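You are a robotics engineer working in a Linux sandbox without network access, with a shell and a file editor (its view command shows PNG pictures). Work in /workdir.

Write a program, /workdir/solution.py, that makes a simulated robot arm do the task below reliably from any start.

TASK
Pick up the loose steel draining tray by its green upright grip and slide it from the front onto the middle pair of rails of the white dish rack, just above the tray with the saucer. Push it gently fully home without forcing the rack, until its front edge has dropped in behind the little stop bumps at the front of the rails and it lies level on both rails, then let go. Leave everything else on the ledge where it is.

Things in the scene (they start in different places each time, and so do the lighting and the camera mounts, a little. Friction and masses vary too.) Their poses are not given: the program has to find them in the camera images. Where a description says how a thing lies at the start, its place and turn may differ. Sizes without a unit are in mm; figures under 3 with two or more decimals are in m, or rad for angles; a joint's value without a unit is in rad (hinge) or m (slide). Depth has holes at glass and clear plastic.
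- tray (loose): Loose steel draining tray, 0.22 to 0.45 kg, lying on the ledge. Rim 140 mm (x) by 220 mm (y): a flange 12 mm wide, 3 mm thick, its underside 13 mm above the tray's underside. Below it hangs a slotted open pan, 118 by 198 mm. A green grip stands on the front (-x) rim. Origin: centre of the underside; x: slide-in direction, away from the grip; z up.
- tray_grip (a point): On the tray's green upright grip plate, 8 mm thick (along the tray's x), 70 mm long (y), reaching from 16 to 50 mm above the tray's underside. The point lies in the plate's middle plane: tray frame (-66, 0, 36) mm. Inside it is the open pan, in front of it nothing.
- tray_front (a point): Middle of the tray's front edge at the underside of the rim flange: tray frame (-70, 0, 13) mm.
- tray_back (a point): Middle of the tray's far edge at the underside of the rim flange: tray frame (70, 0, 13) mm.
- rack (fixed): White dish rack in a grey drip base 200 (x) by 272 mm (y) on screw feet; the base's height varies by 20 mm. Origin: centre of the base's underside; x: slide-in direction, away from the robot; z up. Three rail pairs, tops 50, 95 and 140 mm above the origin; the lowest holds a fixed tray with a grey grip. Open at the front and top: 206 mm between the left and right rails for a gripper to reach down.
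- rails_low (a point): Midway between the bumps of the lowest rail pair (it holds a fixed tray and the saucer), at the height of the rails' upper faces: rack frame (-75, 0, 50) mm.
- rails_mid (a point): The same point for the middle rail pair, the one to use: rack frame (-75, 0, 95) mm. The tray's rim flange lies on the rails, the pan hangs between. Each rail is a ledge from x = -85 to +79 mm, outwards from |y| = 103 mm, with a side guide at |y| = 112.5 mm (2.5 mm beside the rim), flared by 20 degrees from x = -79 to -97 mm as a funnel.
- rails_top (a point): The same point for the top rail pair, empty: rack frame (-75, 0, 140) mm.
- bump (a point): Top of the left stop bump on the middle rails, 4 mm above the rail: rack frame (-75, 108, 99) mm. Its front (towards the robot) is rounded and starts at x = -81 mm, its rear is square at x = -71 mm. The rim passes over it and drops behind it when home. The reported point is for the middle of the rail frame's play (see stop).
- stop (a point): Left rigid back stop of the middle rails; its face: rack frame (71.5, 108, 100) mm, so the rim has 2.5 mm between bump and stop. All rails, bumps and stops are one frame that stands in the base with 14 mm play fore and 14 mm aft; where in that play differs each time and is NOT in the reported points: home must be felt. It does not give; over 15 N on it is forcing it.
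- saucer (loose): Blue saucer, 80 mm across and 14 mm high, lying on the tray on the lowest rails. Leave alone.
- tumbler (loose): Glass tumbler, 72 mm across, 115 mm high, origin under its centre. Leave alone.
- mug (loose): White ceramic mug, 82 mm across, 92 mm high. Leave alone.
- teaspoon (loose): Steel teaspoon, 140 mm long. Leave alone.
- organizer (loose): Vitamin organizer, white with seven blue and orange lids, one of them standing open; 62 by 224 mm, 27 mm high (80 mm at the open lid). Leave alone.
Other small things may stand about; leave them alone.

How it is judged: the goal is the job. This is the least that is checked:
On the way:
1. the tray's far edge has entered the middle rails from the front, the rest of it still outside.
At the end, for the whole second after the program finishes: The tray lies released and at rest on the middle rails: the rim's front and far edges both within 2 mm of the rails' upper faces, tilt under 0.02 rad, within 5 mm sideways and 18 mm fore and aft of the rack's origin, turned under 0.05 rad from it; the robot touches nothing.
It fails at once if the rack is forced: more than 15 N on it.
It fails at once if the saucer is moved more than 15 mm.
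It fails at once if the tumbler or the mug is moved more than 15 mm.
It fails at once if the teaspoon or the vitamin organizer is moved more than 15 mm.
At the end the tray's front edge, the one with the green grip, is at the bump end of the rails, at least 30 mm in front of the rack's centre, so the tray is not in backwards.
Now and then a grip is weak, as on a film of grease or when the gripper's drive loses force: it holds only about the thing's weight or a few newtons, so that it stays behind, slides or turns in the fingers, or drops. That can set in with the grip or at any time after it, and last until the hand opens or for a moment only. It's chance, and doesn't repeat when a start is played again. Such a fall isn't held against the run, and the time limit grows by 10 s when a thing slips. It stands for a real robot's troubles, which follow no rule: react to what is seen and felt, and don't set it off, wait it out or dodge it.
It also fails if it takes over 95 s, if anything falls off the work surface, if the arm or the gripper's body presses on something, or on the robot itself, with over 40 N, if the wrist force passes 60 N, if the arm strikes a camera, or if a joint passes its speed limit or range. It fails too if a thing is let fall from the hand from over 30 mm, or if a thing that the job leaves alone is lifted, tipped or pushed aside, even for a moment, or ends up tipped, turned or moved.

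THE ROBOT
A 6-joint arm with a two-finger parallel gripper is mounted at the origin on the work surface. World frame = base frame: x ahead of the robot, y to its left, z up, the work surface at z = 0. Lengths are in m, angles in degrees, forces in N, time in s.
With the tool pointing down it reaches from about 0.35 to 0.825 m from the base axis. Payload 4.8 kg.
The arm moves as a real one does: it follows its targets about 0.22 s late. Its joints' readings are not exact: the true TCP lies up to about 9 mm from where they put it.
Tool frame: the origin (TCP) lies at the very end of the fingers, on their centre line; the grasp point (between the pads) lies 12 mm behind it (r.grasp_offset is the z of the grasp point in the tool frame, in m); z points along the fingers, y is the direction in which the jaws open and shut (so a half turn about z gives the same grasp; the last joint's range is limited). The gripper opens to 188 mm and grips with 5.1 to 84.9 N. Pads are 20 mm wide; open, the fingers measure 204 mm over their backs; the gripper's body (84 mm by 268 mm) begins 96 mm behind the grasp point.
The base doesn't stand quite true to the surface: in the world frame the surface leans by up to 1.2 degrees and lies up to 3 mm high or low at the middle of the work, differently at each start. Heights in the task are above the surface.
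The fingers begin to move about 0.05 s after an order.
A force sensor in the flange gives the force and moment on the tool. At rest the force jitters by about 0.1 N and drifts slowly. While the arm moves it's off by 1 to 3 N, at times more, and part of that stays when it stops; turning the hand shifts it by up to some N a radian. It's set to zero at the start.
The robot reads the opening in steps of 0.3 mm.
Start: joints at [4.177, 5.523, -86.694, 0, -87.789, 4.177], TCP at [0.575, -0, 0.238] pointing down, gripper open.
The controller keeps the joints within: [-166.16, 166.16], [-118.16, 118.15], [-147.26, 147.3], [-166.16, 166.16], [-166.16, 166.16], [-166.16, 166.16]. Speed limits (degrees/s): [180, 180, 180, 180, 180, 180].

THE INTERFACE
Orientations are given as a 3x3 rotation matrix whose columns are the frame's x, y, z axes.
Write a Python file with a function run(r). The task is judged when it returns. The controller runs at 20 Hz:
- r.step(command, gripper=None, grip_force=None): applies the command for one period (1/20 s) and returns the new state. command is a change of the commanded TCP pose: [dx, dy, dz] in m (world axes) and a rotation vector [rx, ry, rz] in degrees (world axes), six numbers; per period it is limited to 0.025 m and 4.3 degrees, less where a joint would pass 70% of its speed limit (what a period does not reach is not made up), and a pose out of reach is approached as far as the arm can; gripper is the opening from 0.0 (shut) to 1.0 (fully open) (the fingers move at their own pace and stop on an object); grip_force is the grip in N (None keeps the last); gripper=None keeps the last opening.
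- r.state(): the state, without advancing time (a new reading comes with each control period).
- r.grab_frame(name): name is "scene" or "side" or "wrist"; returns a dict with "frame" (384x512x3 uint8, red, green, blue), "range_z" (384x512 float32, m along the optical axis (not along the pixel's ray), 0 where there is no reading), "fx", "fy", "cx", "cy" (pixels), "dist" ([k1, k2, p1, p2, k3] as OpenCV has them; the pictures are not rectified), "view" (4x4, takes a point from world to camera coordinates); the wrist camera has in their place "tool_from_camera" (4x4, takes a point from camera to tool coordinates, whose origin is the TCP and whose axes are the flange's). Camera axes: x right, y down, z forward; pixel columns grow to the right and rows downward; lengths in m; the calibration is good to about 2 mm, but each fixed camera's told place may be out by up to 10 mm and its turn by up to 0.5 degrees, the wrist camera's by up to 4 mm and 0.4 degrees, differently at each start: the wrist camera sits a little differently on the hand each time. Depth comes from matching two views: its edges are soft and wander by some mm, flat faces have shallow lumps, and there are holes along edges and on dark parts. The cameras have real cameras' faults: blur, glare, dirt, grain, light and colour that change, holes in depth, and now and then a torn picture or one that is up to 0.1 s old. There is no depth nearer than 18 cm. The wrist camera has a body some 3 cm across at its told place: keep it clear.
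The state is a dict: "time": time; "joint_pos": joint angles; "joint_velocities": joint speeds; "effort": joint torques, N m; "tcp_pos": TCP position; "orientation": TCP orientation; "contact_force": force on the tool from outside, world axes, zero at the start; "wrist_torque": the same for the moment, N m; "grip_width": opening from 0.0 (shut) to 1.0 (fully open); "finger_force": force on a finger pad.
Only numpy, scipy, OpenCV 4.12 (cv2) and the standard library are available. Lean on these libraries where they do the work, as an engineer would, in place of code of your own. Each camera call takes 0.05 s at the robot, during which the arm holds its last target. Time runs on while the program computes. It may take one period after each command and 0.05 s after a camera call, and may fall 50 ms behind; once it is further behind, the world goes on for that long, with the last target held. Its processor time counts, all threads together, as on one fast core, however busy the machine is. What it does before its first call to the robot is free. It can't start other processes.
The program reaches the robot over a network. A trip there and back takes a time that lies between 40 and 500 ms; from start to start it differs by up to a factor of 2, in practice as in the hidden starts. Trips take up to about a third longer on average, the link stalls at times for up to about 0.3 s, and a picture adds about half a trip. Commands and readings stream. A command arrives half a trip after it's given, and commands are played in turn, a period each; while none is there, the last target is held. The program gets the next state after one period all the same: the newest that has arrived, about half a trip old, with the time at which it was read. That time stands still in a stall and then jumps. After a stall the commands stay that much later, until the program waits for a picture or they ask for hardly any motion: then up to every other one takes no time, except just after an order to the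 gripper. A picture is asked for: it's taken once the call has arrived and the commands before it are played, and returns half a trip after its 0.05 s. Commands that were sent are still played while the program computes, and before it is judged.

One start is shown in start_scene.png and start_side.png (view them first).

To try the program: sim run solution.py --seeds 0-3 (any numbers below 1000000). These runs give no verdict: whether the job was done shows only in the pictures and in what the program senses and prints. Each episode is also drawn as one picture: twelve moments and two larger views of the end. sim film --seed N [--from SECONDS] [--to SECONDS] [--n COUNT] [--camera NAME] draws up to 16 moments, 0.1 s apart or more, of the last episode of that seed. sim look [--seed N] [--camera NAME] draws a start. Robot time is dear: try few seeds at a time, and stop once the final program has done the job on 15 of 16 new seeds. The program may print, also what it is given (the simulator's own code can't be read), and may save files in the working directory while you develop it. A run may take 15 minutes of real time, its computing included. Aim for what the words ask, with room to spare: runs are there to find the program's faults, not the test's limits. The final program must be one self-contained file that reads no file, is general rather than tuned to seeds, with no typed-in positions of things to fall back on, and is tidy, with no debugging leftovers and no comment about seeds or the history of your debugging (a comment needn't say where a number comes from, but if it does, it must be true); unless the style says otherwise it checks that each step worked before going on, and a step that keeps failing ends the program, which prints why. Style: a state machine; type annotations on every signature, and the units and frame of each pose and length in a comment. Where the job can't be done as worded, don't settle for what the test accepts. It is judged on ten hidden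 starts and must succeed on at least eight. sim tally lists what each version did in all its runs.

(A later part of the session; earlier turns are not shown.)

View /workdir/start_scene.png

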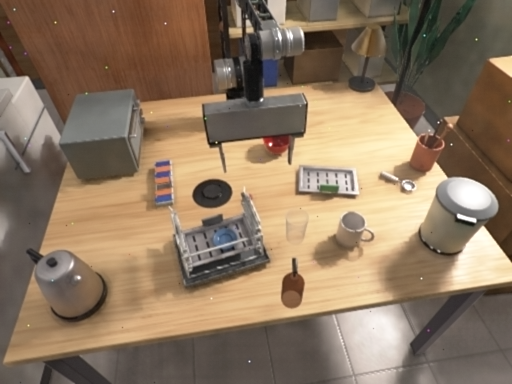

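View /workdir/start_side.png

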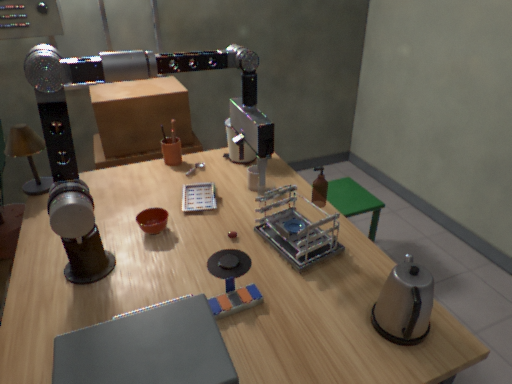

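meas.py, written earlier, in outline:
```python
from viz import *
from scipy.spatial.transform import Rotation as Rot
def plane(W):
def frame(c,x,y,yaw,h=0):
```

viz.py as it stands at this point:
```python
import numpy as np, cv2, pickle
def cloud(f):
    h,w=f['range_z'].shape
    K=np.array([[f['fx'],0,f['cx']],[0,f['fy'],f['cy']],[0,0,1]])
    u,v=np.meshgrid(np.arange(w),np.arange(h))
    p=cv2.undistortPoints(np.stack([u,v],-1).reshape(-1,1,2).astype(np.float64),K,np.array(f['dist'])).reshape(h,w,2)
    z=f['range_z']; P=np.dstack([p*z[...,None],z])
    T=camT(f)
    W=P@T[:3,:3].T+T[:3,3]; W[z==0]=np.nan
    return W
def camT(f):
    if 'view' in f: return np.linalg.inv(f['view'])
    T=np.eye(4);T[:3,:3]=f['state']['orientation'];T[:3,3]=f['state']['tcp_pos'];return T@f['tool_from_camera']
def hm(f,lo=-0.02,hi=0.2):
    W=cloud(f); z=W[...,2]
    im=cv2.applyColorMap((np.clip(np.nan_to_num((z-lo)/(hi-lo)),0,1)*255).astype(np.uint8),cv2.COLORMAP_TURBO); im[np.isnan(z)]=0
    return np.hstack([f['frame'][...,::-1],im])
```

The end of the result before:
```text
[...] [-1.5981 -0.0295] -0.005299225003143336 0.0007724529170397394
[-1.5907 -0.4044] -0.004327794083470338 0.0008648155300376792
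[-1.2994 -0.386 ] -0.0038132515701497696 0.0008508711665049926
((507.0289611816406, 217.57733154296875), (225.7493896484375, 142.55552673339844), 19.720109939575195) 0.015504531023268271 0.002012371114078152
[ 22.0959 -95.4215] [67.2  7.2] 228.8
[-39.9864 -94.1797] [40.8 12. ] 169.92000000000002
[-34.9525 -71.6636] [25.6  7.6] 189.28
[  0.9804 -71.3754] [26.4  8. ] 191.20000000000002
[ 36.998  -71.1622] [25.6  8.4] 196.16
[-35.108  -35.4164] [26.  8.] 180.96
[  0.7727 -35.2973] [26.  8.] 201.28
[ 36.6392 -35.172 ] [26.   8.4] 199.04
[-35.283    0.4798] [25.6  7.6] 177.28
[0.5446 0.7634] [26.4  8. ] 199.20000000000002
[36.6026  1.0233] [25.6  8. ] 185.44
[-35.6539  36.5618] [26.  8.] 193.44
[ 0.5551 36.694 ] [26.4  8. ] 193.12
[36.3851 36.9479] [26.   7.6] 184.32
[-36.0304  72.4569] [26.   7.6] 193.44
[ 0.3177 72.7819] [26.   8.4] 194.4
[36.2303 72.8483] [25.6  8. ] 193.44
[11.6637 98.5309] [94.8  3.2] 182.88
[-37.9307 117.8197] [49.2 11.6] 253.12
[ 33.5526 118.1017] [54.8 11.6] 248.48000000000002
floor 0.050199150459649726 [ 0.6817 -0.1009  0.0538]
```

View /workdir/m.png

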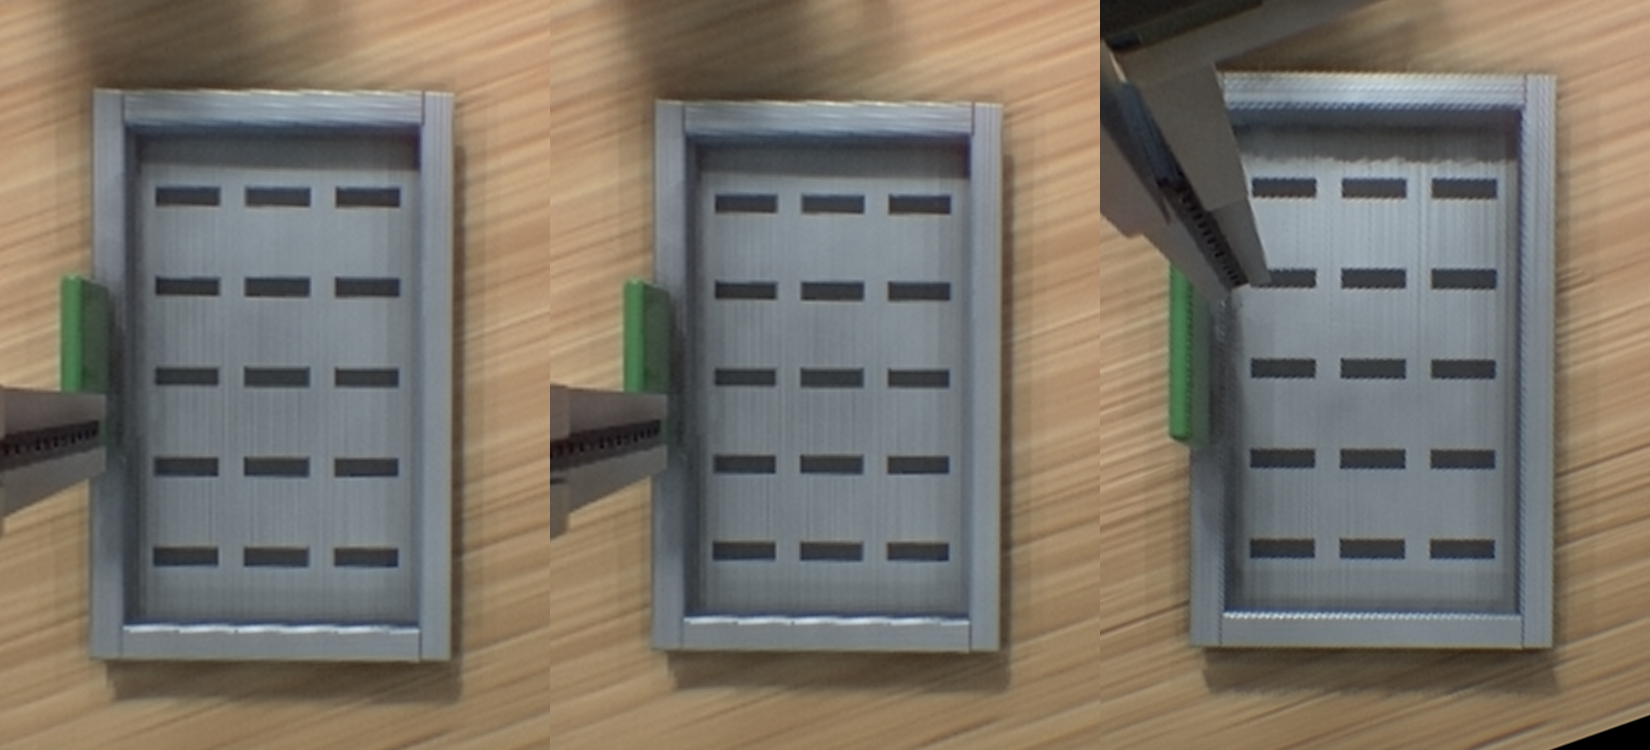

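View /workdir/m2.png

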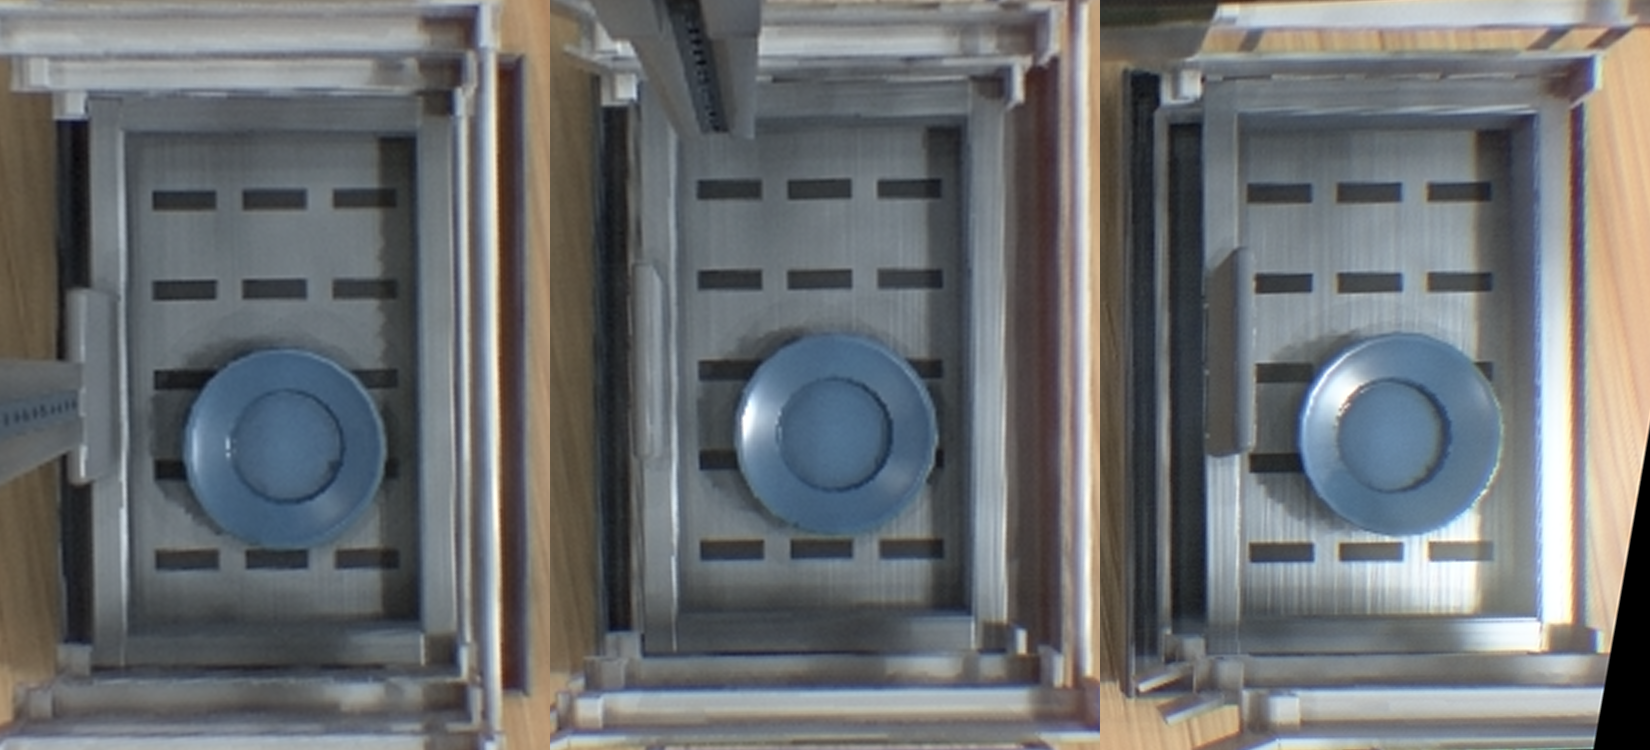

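```bash
cd /workdir; cat > meas2.py <<'E'
from meas import *
allP=[]
for i in (0,1,2,3,4,5,6,7):
  f=d[i];W=cloud(f);c,_=plane(W)
  T=frame(c,0.6817,-0.1009,11.5)
  L=(W-T[:3,3])@T[:3,:3]; m=(abs(L[...,0])<.04)&(L[...,1]<-.02)&(L[...,1]>-.085); hf=np.median(L[m][:,2])
  im=rect(f,T,hf); g=cv2.cvtColor(im,cv2.COLOR_BGR2GRAY).astype(np.float32)
  cl=cv2.morphologyEx(g,cv2.MORPH_CLOSE,np.ones((41,1)))
  n,l,st,ce=cv2.connectedComponentsWithStats((g<0.72*cl).astype(np.uint8))
  p=np.array([b*.4-[110,150] for a,b in zip(st,ce) if 23<a[2]*.4<29 and 6<a[3]*.4<10]); q=np.round(p/36)*36
  ok=np.linalg.norm(p-q,axis=1)<9
  A,inl=cv2.estimateAffinePartial2D(q[ok],p[ok],ransacReprojThreshold=1.5); a=np.arctan2(A[1,0],A[0,0])
  print(i,inl.sum(),hf,A[:,2],np.degrees(a),np.hypot(*A[:,0]))
  D=np.eye(4);D[:3,:3]=Rot.from_euler('z',a).as_matrix();D[:3,3]=[*A[:,2]/1e3,hf-.039];T=T@D
  L=(W-T[:3,3])@T[:3,:3]; allP.append(L[np.isfinite(L[...,0])]*1e3)
P=np.vstack(allP); P=P[(abs(P[:,0])<125)&(abs(P[:,1])<150)]
def plot(a,b,ra,rb,s=5):
  H=np.histogram2d(b,a,bins=[np.arange(rb[0],rb[1]+.01,2/s),np.arange(ra[0],ra[1]+.01,2/s)])[0][::-1]
  im=cv2.cvtColor(cv2.resize((255-np.clip(np.log1p(H)*90,0,255)).astype(np.uint8),None,fx=2,fy=2,interpolation=0),cv2.COLOR_GRAY2BGR)
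  o=im.copy()
  for x in range(ra[0],ra[1],10): cv2.line(o,((x-ra[0])*s,0),((x-ra[0])*s,9999),(255,100,0)); cv2.putText(im,str(x),((x-ra[0])*s,12),0,.4,(0,0,255))
  for y in range(rb[0],rb[1],10): cv2.line(o,(0,(rb[1]-y)*s),(9999,(rb[1]-y)*s),(255,100,0)); cv2.putText(im,str(y),(0,(rb[1]-y)*s),0,.4,(0,0,255))
  return cv2.addWeighted(im,.75,o,.25,0)
m=abs(P[:,0])<60; m2=(abs(P[:,1])>103)&(abs(P[:,1])<111)|(abs(P[:,1])<30)
cv2.imwrite('m.png',np.vstack([plot(P[m,1],P[m,2],(-150,150),(-20,170)),plot(P[m2,0],P[m2,2],(-150,150),(-20,170))]))
E
python3 meas2.py
```

View /workdir/m.png

```text
0 9 0.05018661189739031 [0.1116 1.5275] -0.4677217576324687 1.0000996340139883
1 9 0.050205268598785234 [-0.681   1.8771] -0.41496003437368056 0.9996221541968928
2 9 0.050310907759402335 [-1.081  1.38 ] -0.24293223438723494 0.9994804442056043
3 9 0.05033692195526451 [-1.0295  1.3693] -0.2687499444657334 0.9998048603143668
4 9 0.050521037094062526 [-1.9771 -2.6725] -0.36567150633053025 1.0003168161421618
5 9 0.05044886887392855 [-1.9308 -2.6575] -0.34208306578317865 1.0007597666989072
6 8 0.050315910659062685 [-1.5178 -1.666 ] -0.4511696335552166 0.9991312912601775
7 8 0.05030308257647258 [-1.373  -1.6235] -0.4789586182025981 0.9987394104392684
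```

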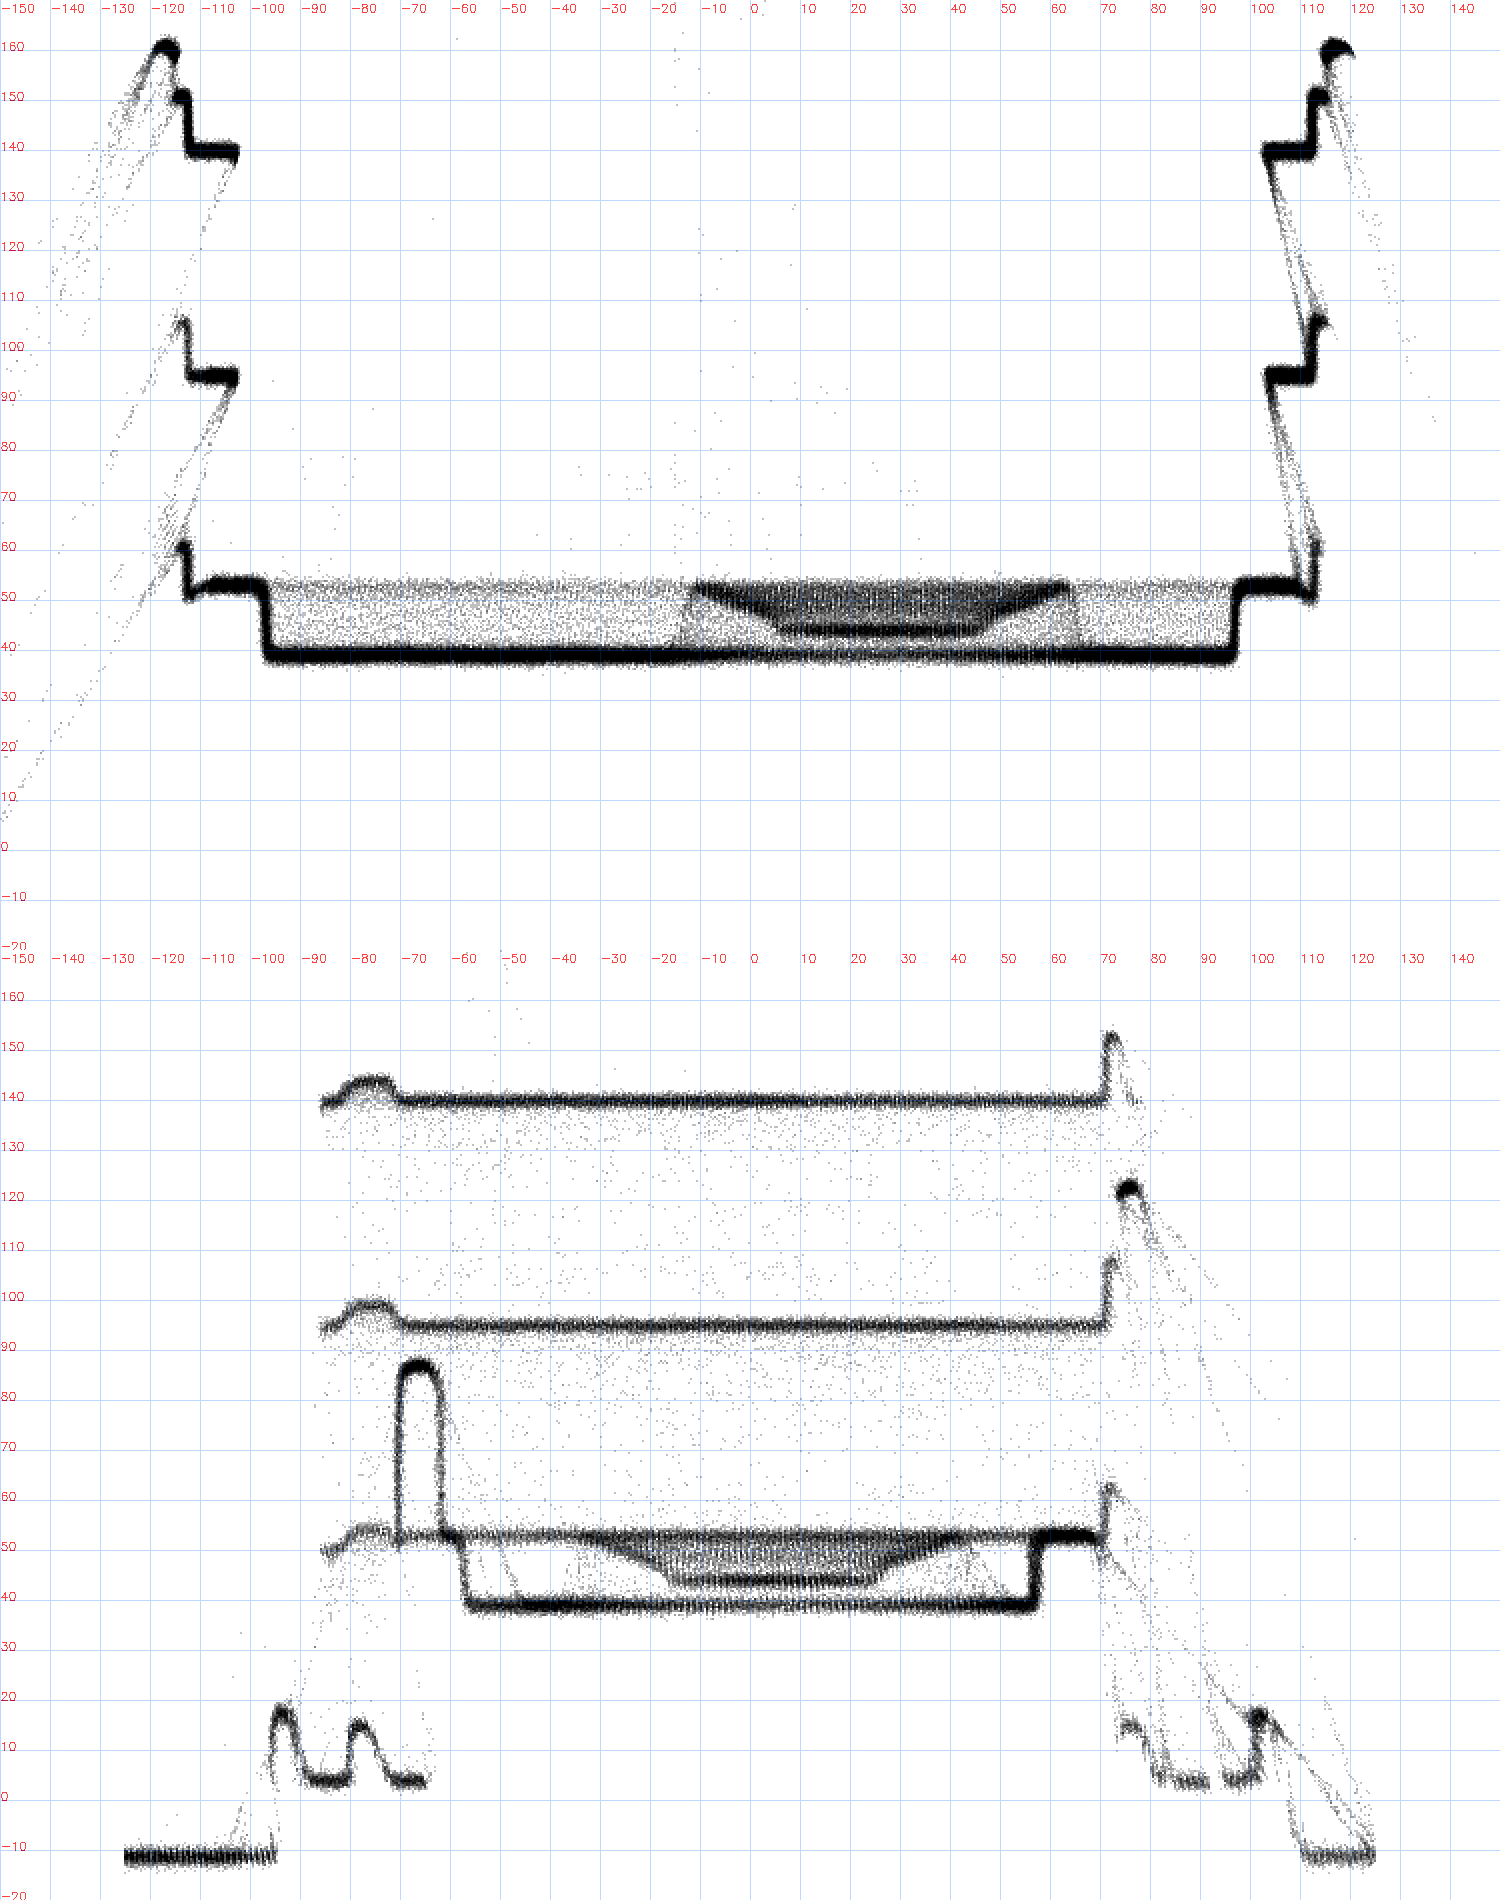

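```bash
cd /workdir; cat > snap.py <<'E'
import numpy as np, pickle
def run(r):
    out={}
    for n in ['scene','side','wrist']:
        f=r.grab_frame(n); f['state']=r.state(); out[n]=f
    name='data/snap_%06d.pkl'%(abs(out['scene']['view'][0,3])*1e9%1e6)
    print(name, r.state()['time'])
    pickle.dump(out,open(name,'wb'))
E
sim run snap.py --seeds 2-11 | grep -E "ran|snap"; python3 -c "
from viz import *
import glob
fs=sorted(glob.glob('data/snap_*'));print(fs)
ims=[]
for p in fs:
    d=pickle.load(open(p,'rb')); a=hm(d['scene'],-.02,.1); a=np.vstack([a[120:312,130:430],a[120:312,642:942]]); ims.append(np.hstack([a,d['wrist']['frame'][...,::-1]]))
cv2.imwrite('m.png',np.vstack([np.hstack(ims[i:i+2]) for i in range(0,10,2)]))
"
```

View /workdir/m.png

```text
seed 2: ran (2.48 s)
    data/snap_493518.pkl 1.0667
seed 3: ran (2.81 s)
    data/snap_945926.pkl 1.35
seed 4: ran (3.13 s)
    data/snap_016208.pkl 1.65
seed 5: ran (2.53 s)
    data/snap_834538.pkl 1.1
seed 6: ran (2.98 s)
    data/snap_371703.pkl 1.525
seed 7: ran (3.21 s)
    data/snap_512282.pkl 1.725
seed 8: ran (2.72 s)
    data/snap_681829.pkl 1.2667
seed 9: ran (2.59 s)
    data/snap_075422.pkl 1.1667
seed 10: ran (3.01 s)
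    data/snap_481954.pkl 1.5417
seed 11: ran (2.98 s)
    data/snap_767501.pkl 1.5
['data/snap_016208.pkl', 'data/snap_075422.pkl', 'data/snap_371703.pkl', 'data/snap_481954.pkl', 'data/snap_493518.pkl', 'data/snap_512282.pkl', 'data/snap_681829.pkl', 'data/snap_767501.pkl', 'data/snap_834538.pkl', 'data/snap_945926.pkl']
```

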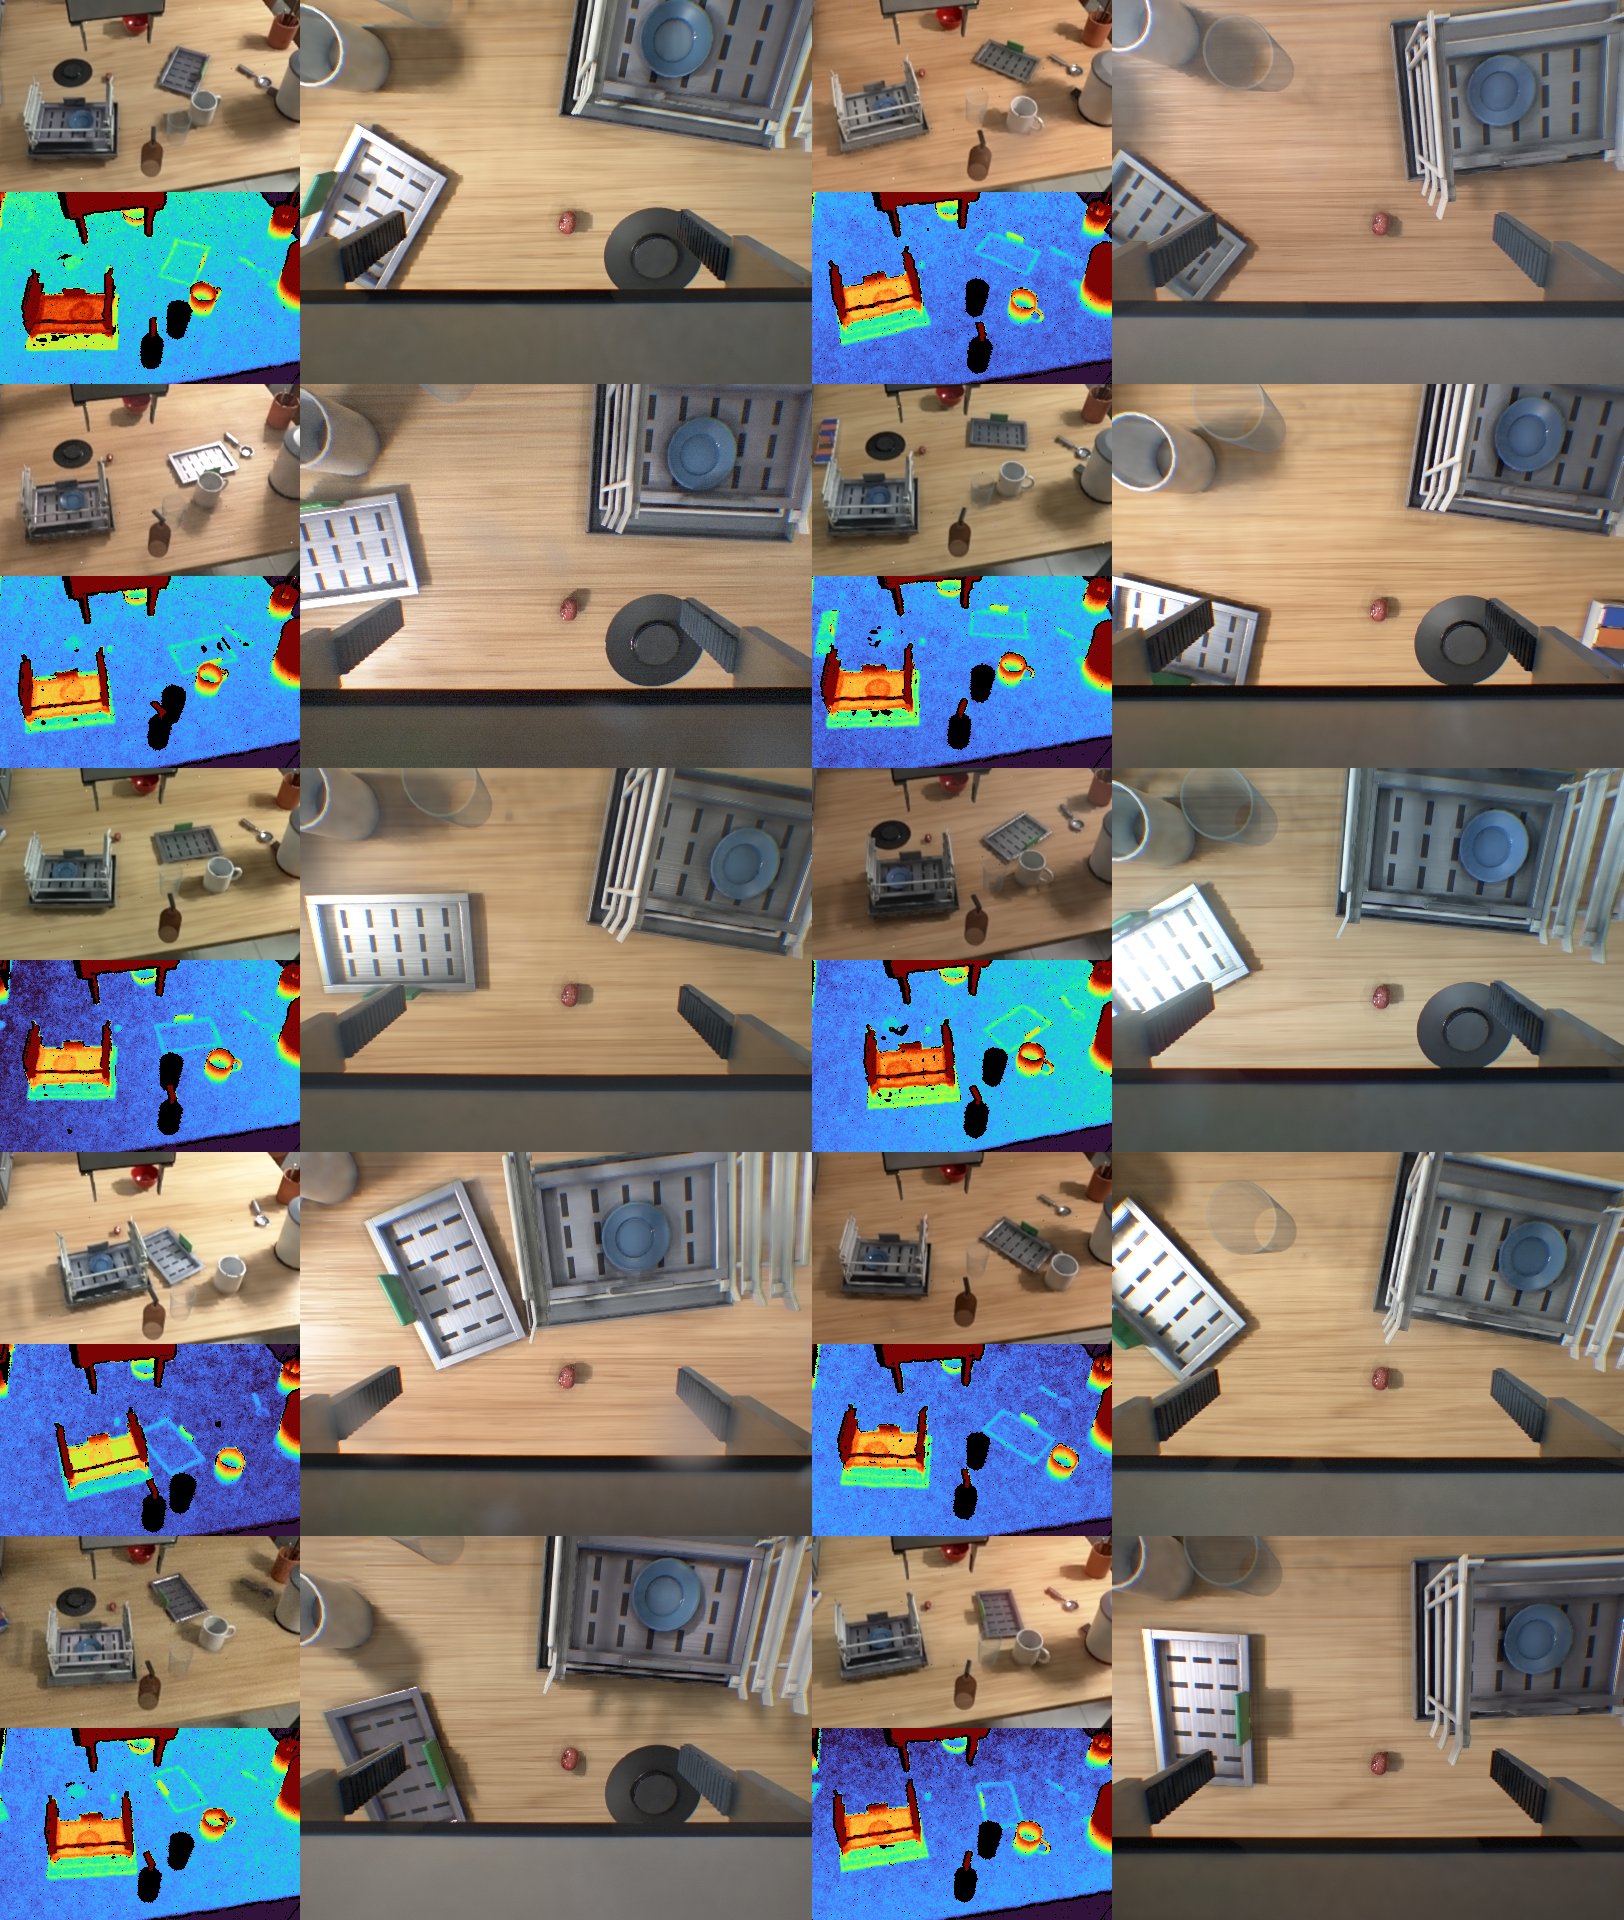

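```bash
cd /workdir; cat > p1.py <<'E'
"""Slide the loose draining tray onto the middle rails of the dish rack.

A fixed camera finds tray and rack roughly. The wrist camera then measures them from the slots
in the trays' floors: the fixed tray moves with the rail frame, so "home" is its pose one rail
pitch higher. The back stop and the rails are felt with the wrist force sensor.

Lengths are in m, angles in degrees, forces in N and times in s. A Pose is a 4x4 matrix; "A in B"
takes points from frame A to frame B. Frames:
  world  the robot's base
  ledge  the world moved onto the work surface, z along its normal
  tool   origin at the TCP, z along the fingers, y along the jaws' travel
  tray   origin at the centre of the underside, x away from the grip, z up
  home   the tray frame once the tray lies seated on the middle rails
"""
from collections.abc import Callable, Iterable, Sequence
from enum import Enum, auto
from functools import lru_cache
from itertools import product
from typing import Any

import cv2
import numpy as np
from scipy import ndimage
from scipy.spatial.transform import Rotation

Pose = np.ndarray  # 4x4, translation in m

# The tray (m, tray frame).
RIM_HALF = np.array([0.070, 0.110])
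PAN_HALF = np.array([0.058, 0.098])
RIM_TOP = 0.016
FLOOR_TOP = 0.002
GRIP = np.array([-0.066, 0.0, 0.036])
SLOT_PITCH, SLOT_LENGTH, SLOT_WIDTH = 0.036, 0.026, 0.008
SLOT_SPAN = np.array([1, 2])  # slots on either side of the middle one, along x and y
RIM_CORNERS = np.array([[*(RIM_HALF * s), RIM_TOP] for s in product((-1, 1), repeat=2)])

# The rack.
RAIL_PITCH = 0.045  # m from one rail pair to the next
RACK_SIDE_HEIGHT = (0.125, 0.215)  # m above the ledge: band that holds the rack's top rails
LOW_TRAY_HEIGHT = 0.055  # m above the ledge, give or take the screw feet

# The height map (m, ledge frame); it covers the arm's reach.
CELL = 0.004
MAP_CORNER = np.array([0.0, -0.9])
MAP_SHAPE = (250, 450)  # cells along x and y


# ---------------------------------------------------------------- geometry

def pose(position: Sequence[float] = (0.0, 0.0, 0.0), yaw: float = 0.0, pitch: float = 0.0,
         roll: float = 0.0) -> Pose:
    """Pose from a position (m) and z-y'-x'' angles (degrees), all in the parent frame."""
    result = np.eye(4)
    result[:3, :3] = Rotation.from_euler("ZYX", [yaw, pitch, roll], degrees=True).as_matrix()
    result[:3, 3] = position
    return result


def relative(frame: Pose, other: Pose) -> Pose:
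    """`other` in `frame`, both given in the same parent frame."""
    return np.linalg.solve(frame, other)


def to_parent(frame: Pose, points: np.ndarray) -> np.ndarray:
    """Points (m) from `frame` to its parent frame."""
    return points @ frame[:3, :3].T + frame[:3, 3]


def to_local(frame: Pose, points: np.ndarray) -> np.ndarray:
    """Points (m) from the parent frame to `frame`."""
    return (points - frame[:3, 3]) @ frame[:3, :3]


def heading(vector: np.ndarray) -> float:
    """Direction (degrees) of a vector's x-y part."""
    return float(np.degrees(np.arctan2(vector[1], vector[0])))


def wrap(angle: float) -> float:
    """The same angle within +-180 degrees."""
    return (angle + 180.0) % 360.0 - 180.0


def turn_between(start: Pose, end: Pose) -> np.ndarray:
    """Rotation vector (degrees, parent axes) from one pose to another."""
    return Rotation.from_matrix(end[:3, :3] @ start[:3, :3].T).as_rotvec(degrees=True)


def blend(start: Pose, end: Pose, share: float) -> Pose:
    """The pose a share (0 to 1) of the way from `start` to `end`."""
    result = start + share * (end - start)
    turn = Rotation.from_rotvec(share * turn_between(start, end), degrees=True)
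    result[:3, :3] = turn.as_matrix() @ start[:3, :3]
    return result


def tray_gap(one: Pose, other: Pose) -> float:
    """Largest distance (m) between matching rim corners of two tray poses in the same frame."""
    offsets = to_parent(one, RIM_CORNERS) - to_parent(other, RIM_CORNERS)
    return float(np.linalg.norm(offsets, axis=1).max())


def fit_plane(points: np.ndarray, tolerance: float) -> Pose:
    """The points' frame, tilted and raised onto their dominant plane (points, tolerance: m)."""
    points = points[::max(1, len(points) // 3000)]
    design, heights = np.c_[points[:, :2], np.ones(len(points))], points[:, 2]
    triples = np.random.default_rng(0).integers(len(points), size=(80, 3))
    planes = (np.linalg.pinv(design[triples]) @ heights[triples][..., None])[..., 0]
    plane = planes[(np.abs(planes @ design.T - heights) < tolerance).sum(axis=1).argmax()]
    for _ in range(4):
        near = np.abs(design @ plane - heights) < tolerance
        plane = np.linalg.lstsq(design[near], heights[near], rcond=None)[0]
    result = pose((0.0, 0.0, plane[2]))
    result[:3, :3] = Rotation.align_vectors([-plane[0], -plane[1], 1], [0, 0, 1])[0].as_matrix()
    return result


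# ---------------------------------------------------------------- seeing

@lru_cache(maxsize=None)
def pixel_rays(shape: tuple[int, ...], matrix: tuple[float, ...],
               distortion: tuple[float, ...]) -> np.ndarray:
    """Each pixel's ray in the camera frame, scaled to z = 1."""
    pixels = np.indices(shape, dtype=float)[::-1].reshape(2, -1).T.copy()
    rays = cv2.undistortPoints(pixels[:, None], np.reshape(matrix, (3, 3)), np.array(distortion))
    return np.dstack([rays.reshape(*shape, 2), np.ones(shape)])


class View:
    """One colour and depth picture, placed in the world."""

    def __init__(self, shot: dict[str, Any], camera: Pose) -> None:
        self.camera = camera  # camera in world
        self.rgb = shot["frame"]
        self.matrix = np.array([[shot["fx"], 0, shot["cx"]], [0, shot["fy"], shot["cy"]], [0, 0, 1]])
        self.distortion = np.asarray(shot["dist"], dtype=float)
        depth = shot["range_z"]  # m along the optical axis
        self.has_depth = depth > 0
        rays = pixel_rays(depth.shape, tuple(self.matrix.flat), tuple(self.distortion))
        self.points = to_parent(camera, (rays * depth[..., None])[self.has_depth])  # m, world

    def plan_view(self, plane: Pose, half: np.ndarray, pixel: float) -> np.ndarray:
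        """Grey picture of +-`half` (m) of a plane (in world), `pixel` m to the pixel."""
        seen = relative(self.camera, plane)  # plane in camera
        metric = np.array([[pixel, 0, -half[0]], [0, pixel, -half[1]], [0, 0, 1]])
        size = tuple(int(n) for n in 2 * half / pixel)
        maps = cv2.initUndistortRectifyMap(self.matrix, self.distortion,
                                           np.linalg.inv(seen[:3, [0, 1, 3]] @ metric),
                                           np.eye(3), size, cv2.CV_32FC1)
        grey = cv2.cvtColor(self.rgb, cv2.COLOR_RGB2GRAY).astype(np.float32)
        return cv2.remap(grey, *maps, cv2.INTER_LINEAR)


def find_ledge(view: View) -> Pose:
    """Ledge in world, as this view has it."""
    points = view.points  # m, world
    low = (np.abs(points[:, 2]) < 0.05) & (np.hypot(points[:, 0], points[:, 1]) < 0.9)
    return fit_plane(points[low], 0.004)


def height_map(view: View) -> np.ndarray:
    """Highest point in each map cell (m above the ledge), NaN where nothing was seen."""
    points = to_local(find_ledge(view), view.points)  # m, ledge
    cells = np.round((points[:, :2] - MAP_CORNER) / CELL).astype(int)
    keep = ((cells >= 0) & (cells < MAP_SHAPE)).all(axis=1) & (points[:, 2] < RACK_SIDE_HEIGHT[1])
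    heights = np.full(MAP_SHAPE, np.nan)
    np.fmax.at(heights, tuple(cells[keep].T), points[keep, 2])
    return heights


def match_shape(evidence: np.ndarray, on: np.ndarray, off: np.ndarray) -> tuple[float, Pose]:
    """Score and pose (in ledge) at which the map's evidence is high `on` a shape and low `off` it.

    The shape must look the same after a half turn; x is made to point away from the robot.
    """
    template = (on / on.sum() - off / off.sum()).astype(np.float32)
    middle = (len(template) - 1) / 2
    matches = []
    for yaw in range(0, 180, 5):
        spin = cv2.getRotationMatrix2D((middle, middle), yaw, 1.0)
        scores = cv2.filter2D(evidence.astype(np.float32), -1,
                              cv2.warpAffine(template, spin, template.shape),
                              borderType=cv2.BORDER_CONSTANT)
        _, score, _, cell = cv2.minMaxLoc(scores)
        matches.append((score, yaw, cell[::-1]))
    score, yaw, cell = max(matches)
    centre = MAP_CORNER + CELL * np.array(cell)  # m, ledge
    return score, pose((*centre, 0.0), yaw if abs(wrap(yaw - heading(centre))) < 90 else yaw + 180)


def spot_tray_and_rack(heights: np.ndarray) -> tuple[Pose | None, Pose | None]:
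    """Rough poses (in ledge) of the loose tray, up to a half turn, and of the rack."""
    x, y = np.abs(np.mgrid[-45:46, -45:46]) * CELL  # m from the shape's centre
    past_rim = np.maximum(x - RIM_HALF[0], y - RIM_HALF[1])  # m
    rim_high = np.where(heights < 0.06, np.clip(heights / RIM_TOP, 0, 1), 0.25)
    tray_score, tray = match_shape(rim_high, np.abs(past_rim + 0.006) < 0.007,
                                   (past_rim < -0.02) | (np.abs(past_rim - 0.014) < 0.008))
    side_high = ndimage.binary_dilation(heights > RACK_SIDE_HEIGHT[0])
    past_side = np.abs(y - 0.112)  # m from the middle of a side of the rack
    rack_score, rack = match_shape(side_high, (x < 0.085) & (past_side < 0.010),
                                   (x < 0.060) & (past_side > 0.025) & (y < 0.16))
    return tray if tray_score > 0.2 else None, rack if rack_score > 0.4 else None


def find_slots(view: View, floor: Pose) -> tuple[np.ndarray, np.ndarray]:
    """Centres (m) and directions (rad) of slot-sized dark marks, in a floor plane (in world)."""
    half, pixel = RIM_HALF + 0.02, 0.0005  # m
    grey = cv2.GaussianBlur(view.plan_view(floor, half, pixel), (0, 0), 1.2)
    steel = cv2.morphologyEx(grey, cv2.MORPH_CLOSE, np.ones((31, 31), np.uint8))
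    centres, directions = [], []
    for darkness in (0.85, 0.75, 0.65, 0.55, 0.45):
        dark = (grey < darkness * steel).astype(np.uint8)
        for outline in cv2.findContours(dark, cv2.RETR_LIST, cv2.CHAIN_APPROX_SIMPLE)[0]:
            width, length = np.sort(cv2.minAreaRect(outline)[1]) * pixel  # m
            if abs(length - SLOT_LENGTH) > 0.0025 or abs(width - SLOT_WIDTH) > 0.003:
                continue
            m = cv2.moments(outline)
            if m["m00"] * pixel ** 2 > 0.75 * width * length:
                centres.append(np.array([m["m10"], m["m01"]]) / m["m00"] * pixel - half)
                directions.append(np.arctan2(2 * m["mu11"], m["mu20"] - m["mu02"]) / 2)
    return np.array(centres), np.array(directions)


def fit_slot_grid(view: View, floor: Pose) -> list[Pose]:
    """Every tray pose (in world) that explains the slots seen in a floor plane (in world)."""
    centres, directions = find_slots(view, floor)
    if len(centres) < 4:
        return []
    direction = np.angle(np.exp(2j * directions).sum()) / 2  # rad
    steps = centres @ pose(yaw=np.degrees(direction))[:2, :2] / SLOT_PITCH
    indices = np.round(steps - np.angle(np.exp(2j * np.pi * steps).sum(axis=0)) / (2 * np.pi))
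    grid, fitted = cv2.estimateAffinePartial2D(indices * SLOT_PITCH, centres,
                                               ransacReprojThreshold=0.0012)
    if grid is None or fitted.mean() < 0.6:
        return []
    indices, centres = indices[fitted[:, 0] > 0], centres[fitted[:, 0] > 0]
    if len(np.unique(indices, axis=0)) < 4 or abs(np.hypot(*grid[:, 0]) - 1) > 0.03:
        return []
    centroid = floor @ pose((*centres.mean(axis=0), -FLOOR_TOP), heading(grid[:, 0]))  # in world
    middles = product(*map(np.arange, indices.max(axis=0) - SLOT_SPAN,
                           indices.min(axis=0) + SLOT_SPAN + 1))
    return [centroid @ pose((*(SLOT_PITCH * (middle - indices.mean(axis=0))), 0.0))
            for middle in middles]


def floor_points(points: np.ndarray, slack: float) -> np.ndarray:
    """Those points (m, tray frame) within `slack` (m) of the pan's floor."""
    inside = (np.abs(points[:, :2]) < PAN_HALF - 0.006).all(axis=1)
    return points[inside & (np.abs(points[:, 2] - FLOOR_TOP) < slack)]


def rim_points(points: np.ndarray) -> np.ndarray:
    """Those points (m, tray frame) that lie on top of the rim."""
    past_rim = (np.abs(points[:, :2]) - RIM_HALF).max(axis=1)  # m
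    return points[(np.abs(past_rim + 0.006) < 0.004) & (np.abs(points[:, 2] - RIM_TOP) < 0.003)]


def fit_tray(view: View, guess: Pose) -> Pose | None:
    """Tray in world from a wrist view and a guess (in world) good to about 0.02 m."""
    points = view.points[np.linalg.norm(view.points - guess[:3, 3], axis=1) < 0.17]  # m, world
    on_floor = floor_points(to_local(guess, points), 0.025)
    if len(on_floor) < 500:
        return None
    candidates = fit_slot_grid(view, guess @ fit_plane(on_floor, 0.0015))
    support = [len(rim_points(to_local(tray, points))) for tray in candidates]
    if max(support, default=0) < 300:
        return None
    tray = candidates[int(np.argmax(support))]
    local = to_local(tray, points)  # m, tray
    underside = np.vstack([floor_points(local, 0.003) - (0, 0, FLOOR_TOP),
                           rim_points(local) - (0, 0, RIM_TOP)])  # m, tray
    return tray @ fit_plane(underside, 0.002)


def find_loose_tray(view: View) -> Pose | None:
    """The tray with the green grip (in world), anywhere in a wrist view, level or leaning."""
    red, green, blue = cv2.split(cv2.GaussianBlur(view.rgb, (0, 0), 1.0).astype(np.float32))
    is_green = green - np.maximum(red, blue) > np.maximum(8, 0.1 * green)
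    labels = ndimage.label(is_green)[0][view.has_depth]
    sizes = np.bincount(labels)[1:]
    for index in np.argsort(-sizes)[:3]:
        if sizes[index] < 40:
            break
        grip = view.points[labels == index + 1]  # m, world
        centre = np.median(grip, axis=0)
        grip = grip[np.linalg.norm(grip - centre, axis=1) < 0.05]
        across = heading(np.linalg.eigh(np.cov(grip[:, :2].T))[1][:, 0])
        for pitch, flip in product((0, -20, 20, -40, 40), (0, 180)):
            tray = fit_tray(view, pose(centre, across + flip, pitch) @ pose(-GRIP))
            if tray is not None and np.linalg.norm(to_parent(tray, GRIP) - centre) < 0.03:
                return tray
    return None
E
cat > t1.py <<'E'
from p1 import *
import pickle,glob,time
from viz import camT
cv2.setNumThreads(1)
np.set_printoptions(precision=4,suppress=True,linewidth=170)
def sh(T): return None if T is None else np.round(np.r_[T[:3,3]*1e3,Rotation.from_matrix(T[:3,:3]).as_euler('ZYX',degrees=True)],2)
import p1
ms=p1.match_shape
def m2(*a):
    r=ms(*a); print('%.2f'%r[0],end=' '); return r
p1.match_shape=m2
for p in sorted(glob.glob('data/snap_*')):
    d=pickle.load(open(p,'rb')); print(p)
    for n in ('side','scene'):
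        t=time.process_time(); v=View(d[n],camT(d[n])); tr,ra=spot_tray_and_rack(height_map(v)); print(n,sh(tr),sh(ra),'%.2f'%(time.process_time()-t))
    t=time.process_time();v=View(d['wrist'],camT(d['wrist'])); L=find_ledge(v)
    print('   wrist',sh(fit_tray(v,L@tr)),sh(find_loose_tray(v)),sh(fit_tray(v,L@ra@pose((0,0,LOW_TRAY_HEIGHT)))),'%.2f'%(time.process_time()-t))
d=pickle.load(open('data/views.pkl','rb'))
for i,f in enumerate(d):
    t=time.process_time();v=View(f,camT(f)); T=fit_tray(v,pose((.68,-.1,.05),10)) if i<8 else find_loose_tray(v); t=time.process_time()-t
    print(sh(T),sh(relative(find_ledge(v),T)),t)
E
OPENBLAS_NUM_THREADS=1 python3 t1.py
```

```text
data/snap_016208.pkl
0.27 0.91 side [ 712. -236.    0. -100.    0.    0.] [ 712. -168.    0.  -10.    0.    0.] 0.52
0.37 0.96 scene [500. 256.   0.  55.   0.   0.] [ 712. -168.    0.  -10.    0.    0.] 0.52
   wrist [499.92 261.33  -3.99  57.08   0.72   1.06] [ 499.94  261.36   -3.98 -123.01   -0.7    -1.1 ] [ 720.96 -162.57   57.41   -8.71    1.34   -0.13] 0.11
data/snap_075422.pkl
0.28 0.88 side [ 640. -208.    0.    5.    0.    0.] [ 648. -176.    0.    5.    0.    0.] 0.51
0.38 0.94 scene [476. 304.   0. -40.   0.   0.] [ 652. -184.    0.    5.    0.    0.] 0.52
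   wrist [476.2  300.65  -4.01 -40.77   0.65  -0.99] None [ 663.65 -184.79   54.03    7.1     1.12   -0.16] 0.06
data/snap_371703.pkl
0.25 0.88 side [580. 308.   0.   5.   0.   0.] [ 704. -184.    0.   -5.    0.    0.] 0.51
0.34 0.94 scene [580. 300.   0.  10.   0.   0.] [ 704. -192.    0.    0.    0.    0.] 0.51
   wrist [566.55 304.02   2.9    7.71   1.36   0.59] [ 566.73  304.13    2.9  -172.44   -1.37   -0.59] [ 706.22 -187.79   48.58   -2.06    1.52    0.44] 0.08
data/snap_481954.pkl
0.28 0.89 side [ 688. -224.    0.  -10.    0.    0.] [ 704. -196.    0.  -10.    0.    0.] 0.52
0.40 0.94 scene [456. 284.   0. -15.   0.   0.] [ 716. -204.    0.  -10.    0.    0.] 0.51
   wrist [444.47 277.75   2.47 -15.26   1.57   0.42] [444.49 277.71   2.47 -15.26   1.57   0.42] [ 716.52 -201.62   52.93   -7.05    1.36    0.62] 0.09
data/snap_493518.pkl
0.26 0.89 side [ 656. -212.    0.  -10.    0.    0.] [ 680. -188.    0.  -10.    0.    0.] 0.55
0.47 0.96 scene [568. 228.   0.   0.   0.   0.] [ 668. -188.    0.  -10.    0.    0.] 0.54
   wrist [561.13 219.57  -1.56   0.9    0.39   0.76] [561.14 219.57  -1.59   0.9    0.42   0.75] [ 673.99 -195.93   54.85   -9.58    0.51    0.77] 0.10
data/snap_512282.pkl
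0.27 0.91 side [ 696. -172.    0.  -95.    0.    0.] [ 680. -104.    0.   -5.    0.    0.] 0.54
0.42 0.91 scene [544. 296.   0.  25.   0.   0.] [ 684. -108.    0.   -5.    0.    0.] 0.55
   wrist [536.9  292.28   3.09  27.88  -0.22   1.  ] None [ 689.66 -108.17   57.41   -5.37    0.4     0.99] 0.06
data/snap_681829.pkl
0.23 0.87 side [ 668. -140.    0.    0.    0.    0.] [ 688. -108.    0.    5.    0.    0.] 0.52
0.46 0.92 scene [644. 128.   0. -70.   0.   0.] [ 696. -104.    0.    5.    0.    0.] 0.51
   wrist [625.44 137.68  -5.18 -68.83   0.24  -0.94] [625.43 137.67  -5.21 -68.9    0.28  -0.99] [687.48 -94.88  46.23   7.11   1.08  -0.02] 0.08
data/snap_767501.pkl
0.28 0.87 side [ 636. -192.    0.  -10.    0.    0.] [ 652. -164.    0.  -10.    0.    0.] 0.51
0.49 0.95 scene [612. 276.   0. -50.   0.   0.] [ 652. -176.    0.  -10.    0.    0.] 0.51
   wrist [608.33 285.76 -11.06 -50.23  -0.37  -0.44] [608.36 285.69 -11.08 -50.32  -0.33  -0.47] [ 653.74 -165.48   51.19  -10.08    0.12   -0.53] 0.07
data/snap_834538.pkl
0.26 0.87 side [ 668. -152.    0.   -5.    0.    0.] [ 684. -124.    0.   -5.    0.    0.] 0.50
0.38 0.95 scene [480. 212.   0. 105.   0.   0.] [ 696. -132.    0.   -5.    0.    0.] 0.51
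   wrist [473.44 224.13  -2.5  104.51  -1.27   0.24] [473.41 224.3   -2.5  104.63  -1.25   0.24] [ 697.45 -122.94   45.05   -4.47    0.69    1.07] 0.10
data/snap_945926.pkl
0.28 0.93 side [ 644. -232.    0.    0.    0.    0.] [ 656. -204.    0.    0.    0.    0.] 0.53
0.36 0.95 scene [576. 220.   0.  85.   0.   0.] [ 648. -208.    0.    0.    0.    0.] 0.53
   wrist [565.81 227.29  -3.82  86.53  -0.7   -0.42] [565.81 227.3   -3.83  86.53  -0.7   -0.43] [ 652.4  -202.71   54.58    2.54   -0.46    0.64] 0.10
[682.83 -99.62  41.67  11.02   1.51   0.5 ] [681.75 -99.44  48.04  11.01  -0.04  -0.07] 0.03348191999999983
[682.18 -99.4   41.63  11.09   1.55   0.5 ] [681.06 -99.23  48.11  11.08  -0.07  -0.08] 0.025617249999999814
[681.62 -99.81  39.86  11.24   1.45   0.34] [680.57 -99.79  48.27  11.24  -0.05   0.01] 0.024683709999999692
[681.78 -99.78  39.94  11.1    1.47   0.32] [680.73 -99.76  48.27  11.09  -0.03  -0.01] 0.024781100000000222
[ 681.73 -103.89   41.65   11.15    1.62    0.27] [ 680.64 -103.92   48.34   11.14    0.03    0.01] 0.02615942000000082
[ 681.77 -103.86   41.62   11.18    1.58    0.24] [ 680.68 -103.88   48.32   11.18   -0.     -0.04] 0.030166369999999887
[ 681.52 -102.87   40.8    11.18    1.61    0.26] [ 680.44 -102.89   48.25   11.18    0.04   -0.02] 0.02804268000000043
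[ 681.63 -102.8    40.87   11.2     1.64    0.29] [ 680.55 -102.82   48.31   11.2     0.07    0.  ] 0.03089340000000007
[506.15 217.93  -3.29 110.04  -0.13   1.67] [506.37 217.99  -0.18 110.04   0.01   0.04] 0.04922643999999998
[506.17 217.8   -3.33 110.04  -0.13   1.65] [506.39 217.86  -0.19 110.04   0.01   0.01] 0.04483865999999992
[509.77 217.66  -3.33 110.04  -0.11   1.42] [509.92 217.71  -0.26 110.04  -0.04   0.1 ] 0.052295150000000845
[509.77 217.71  -3.26 110.02  -0.08   1.41] [509.92 217.75  -0.22 110.02  -0.     0.09] 0.05296416000000015
```

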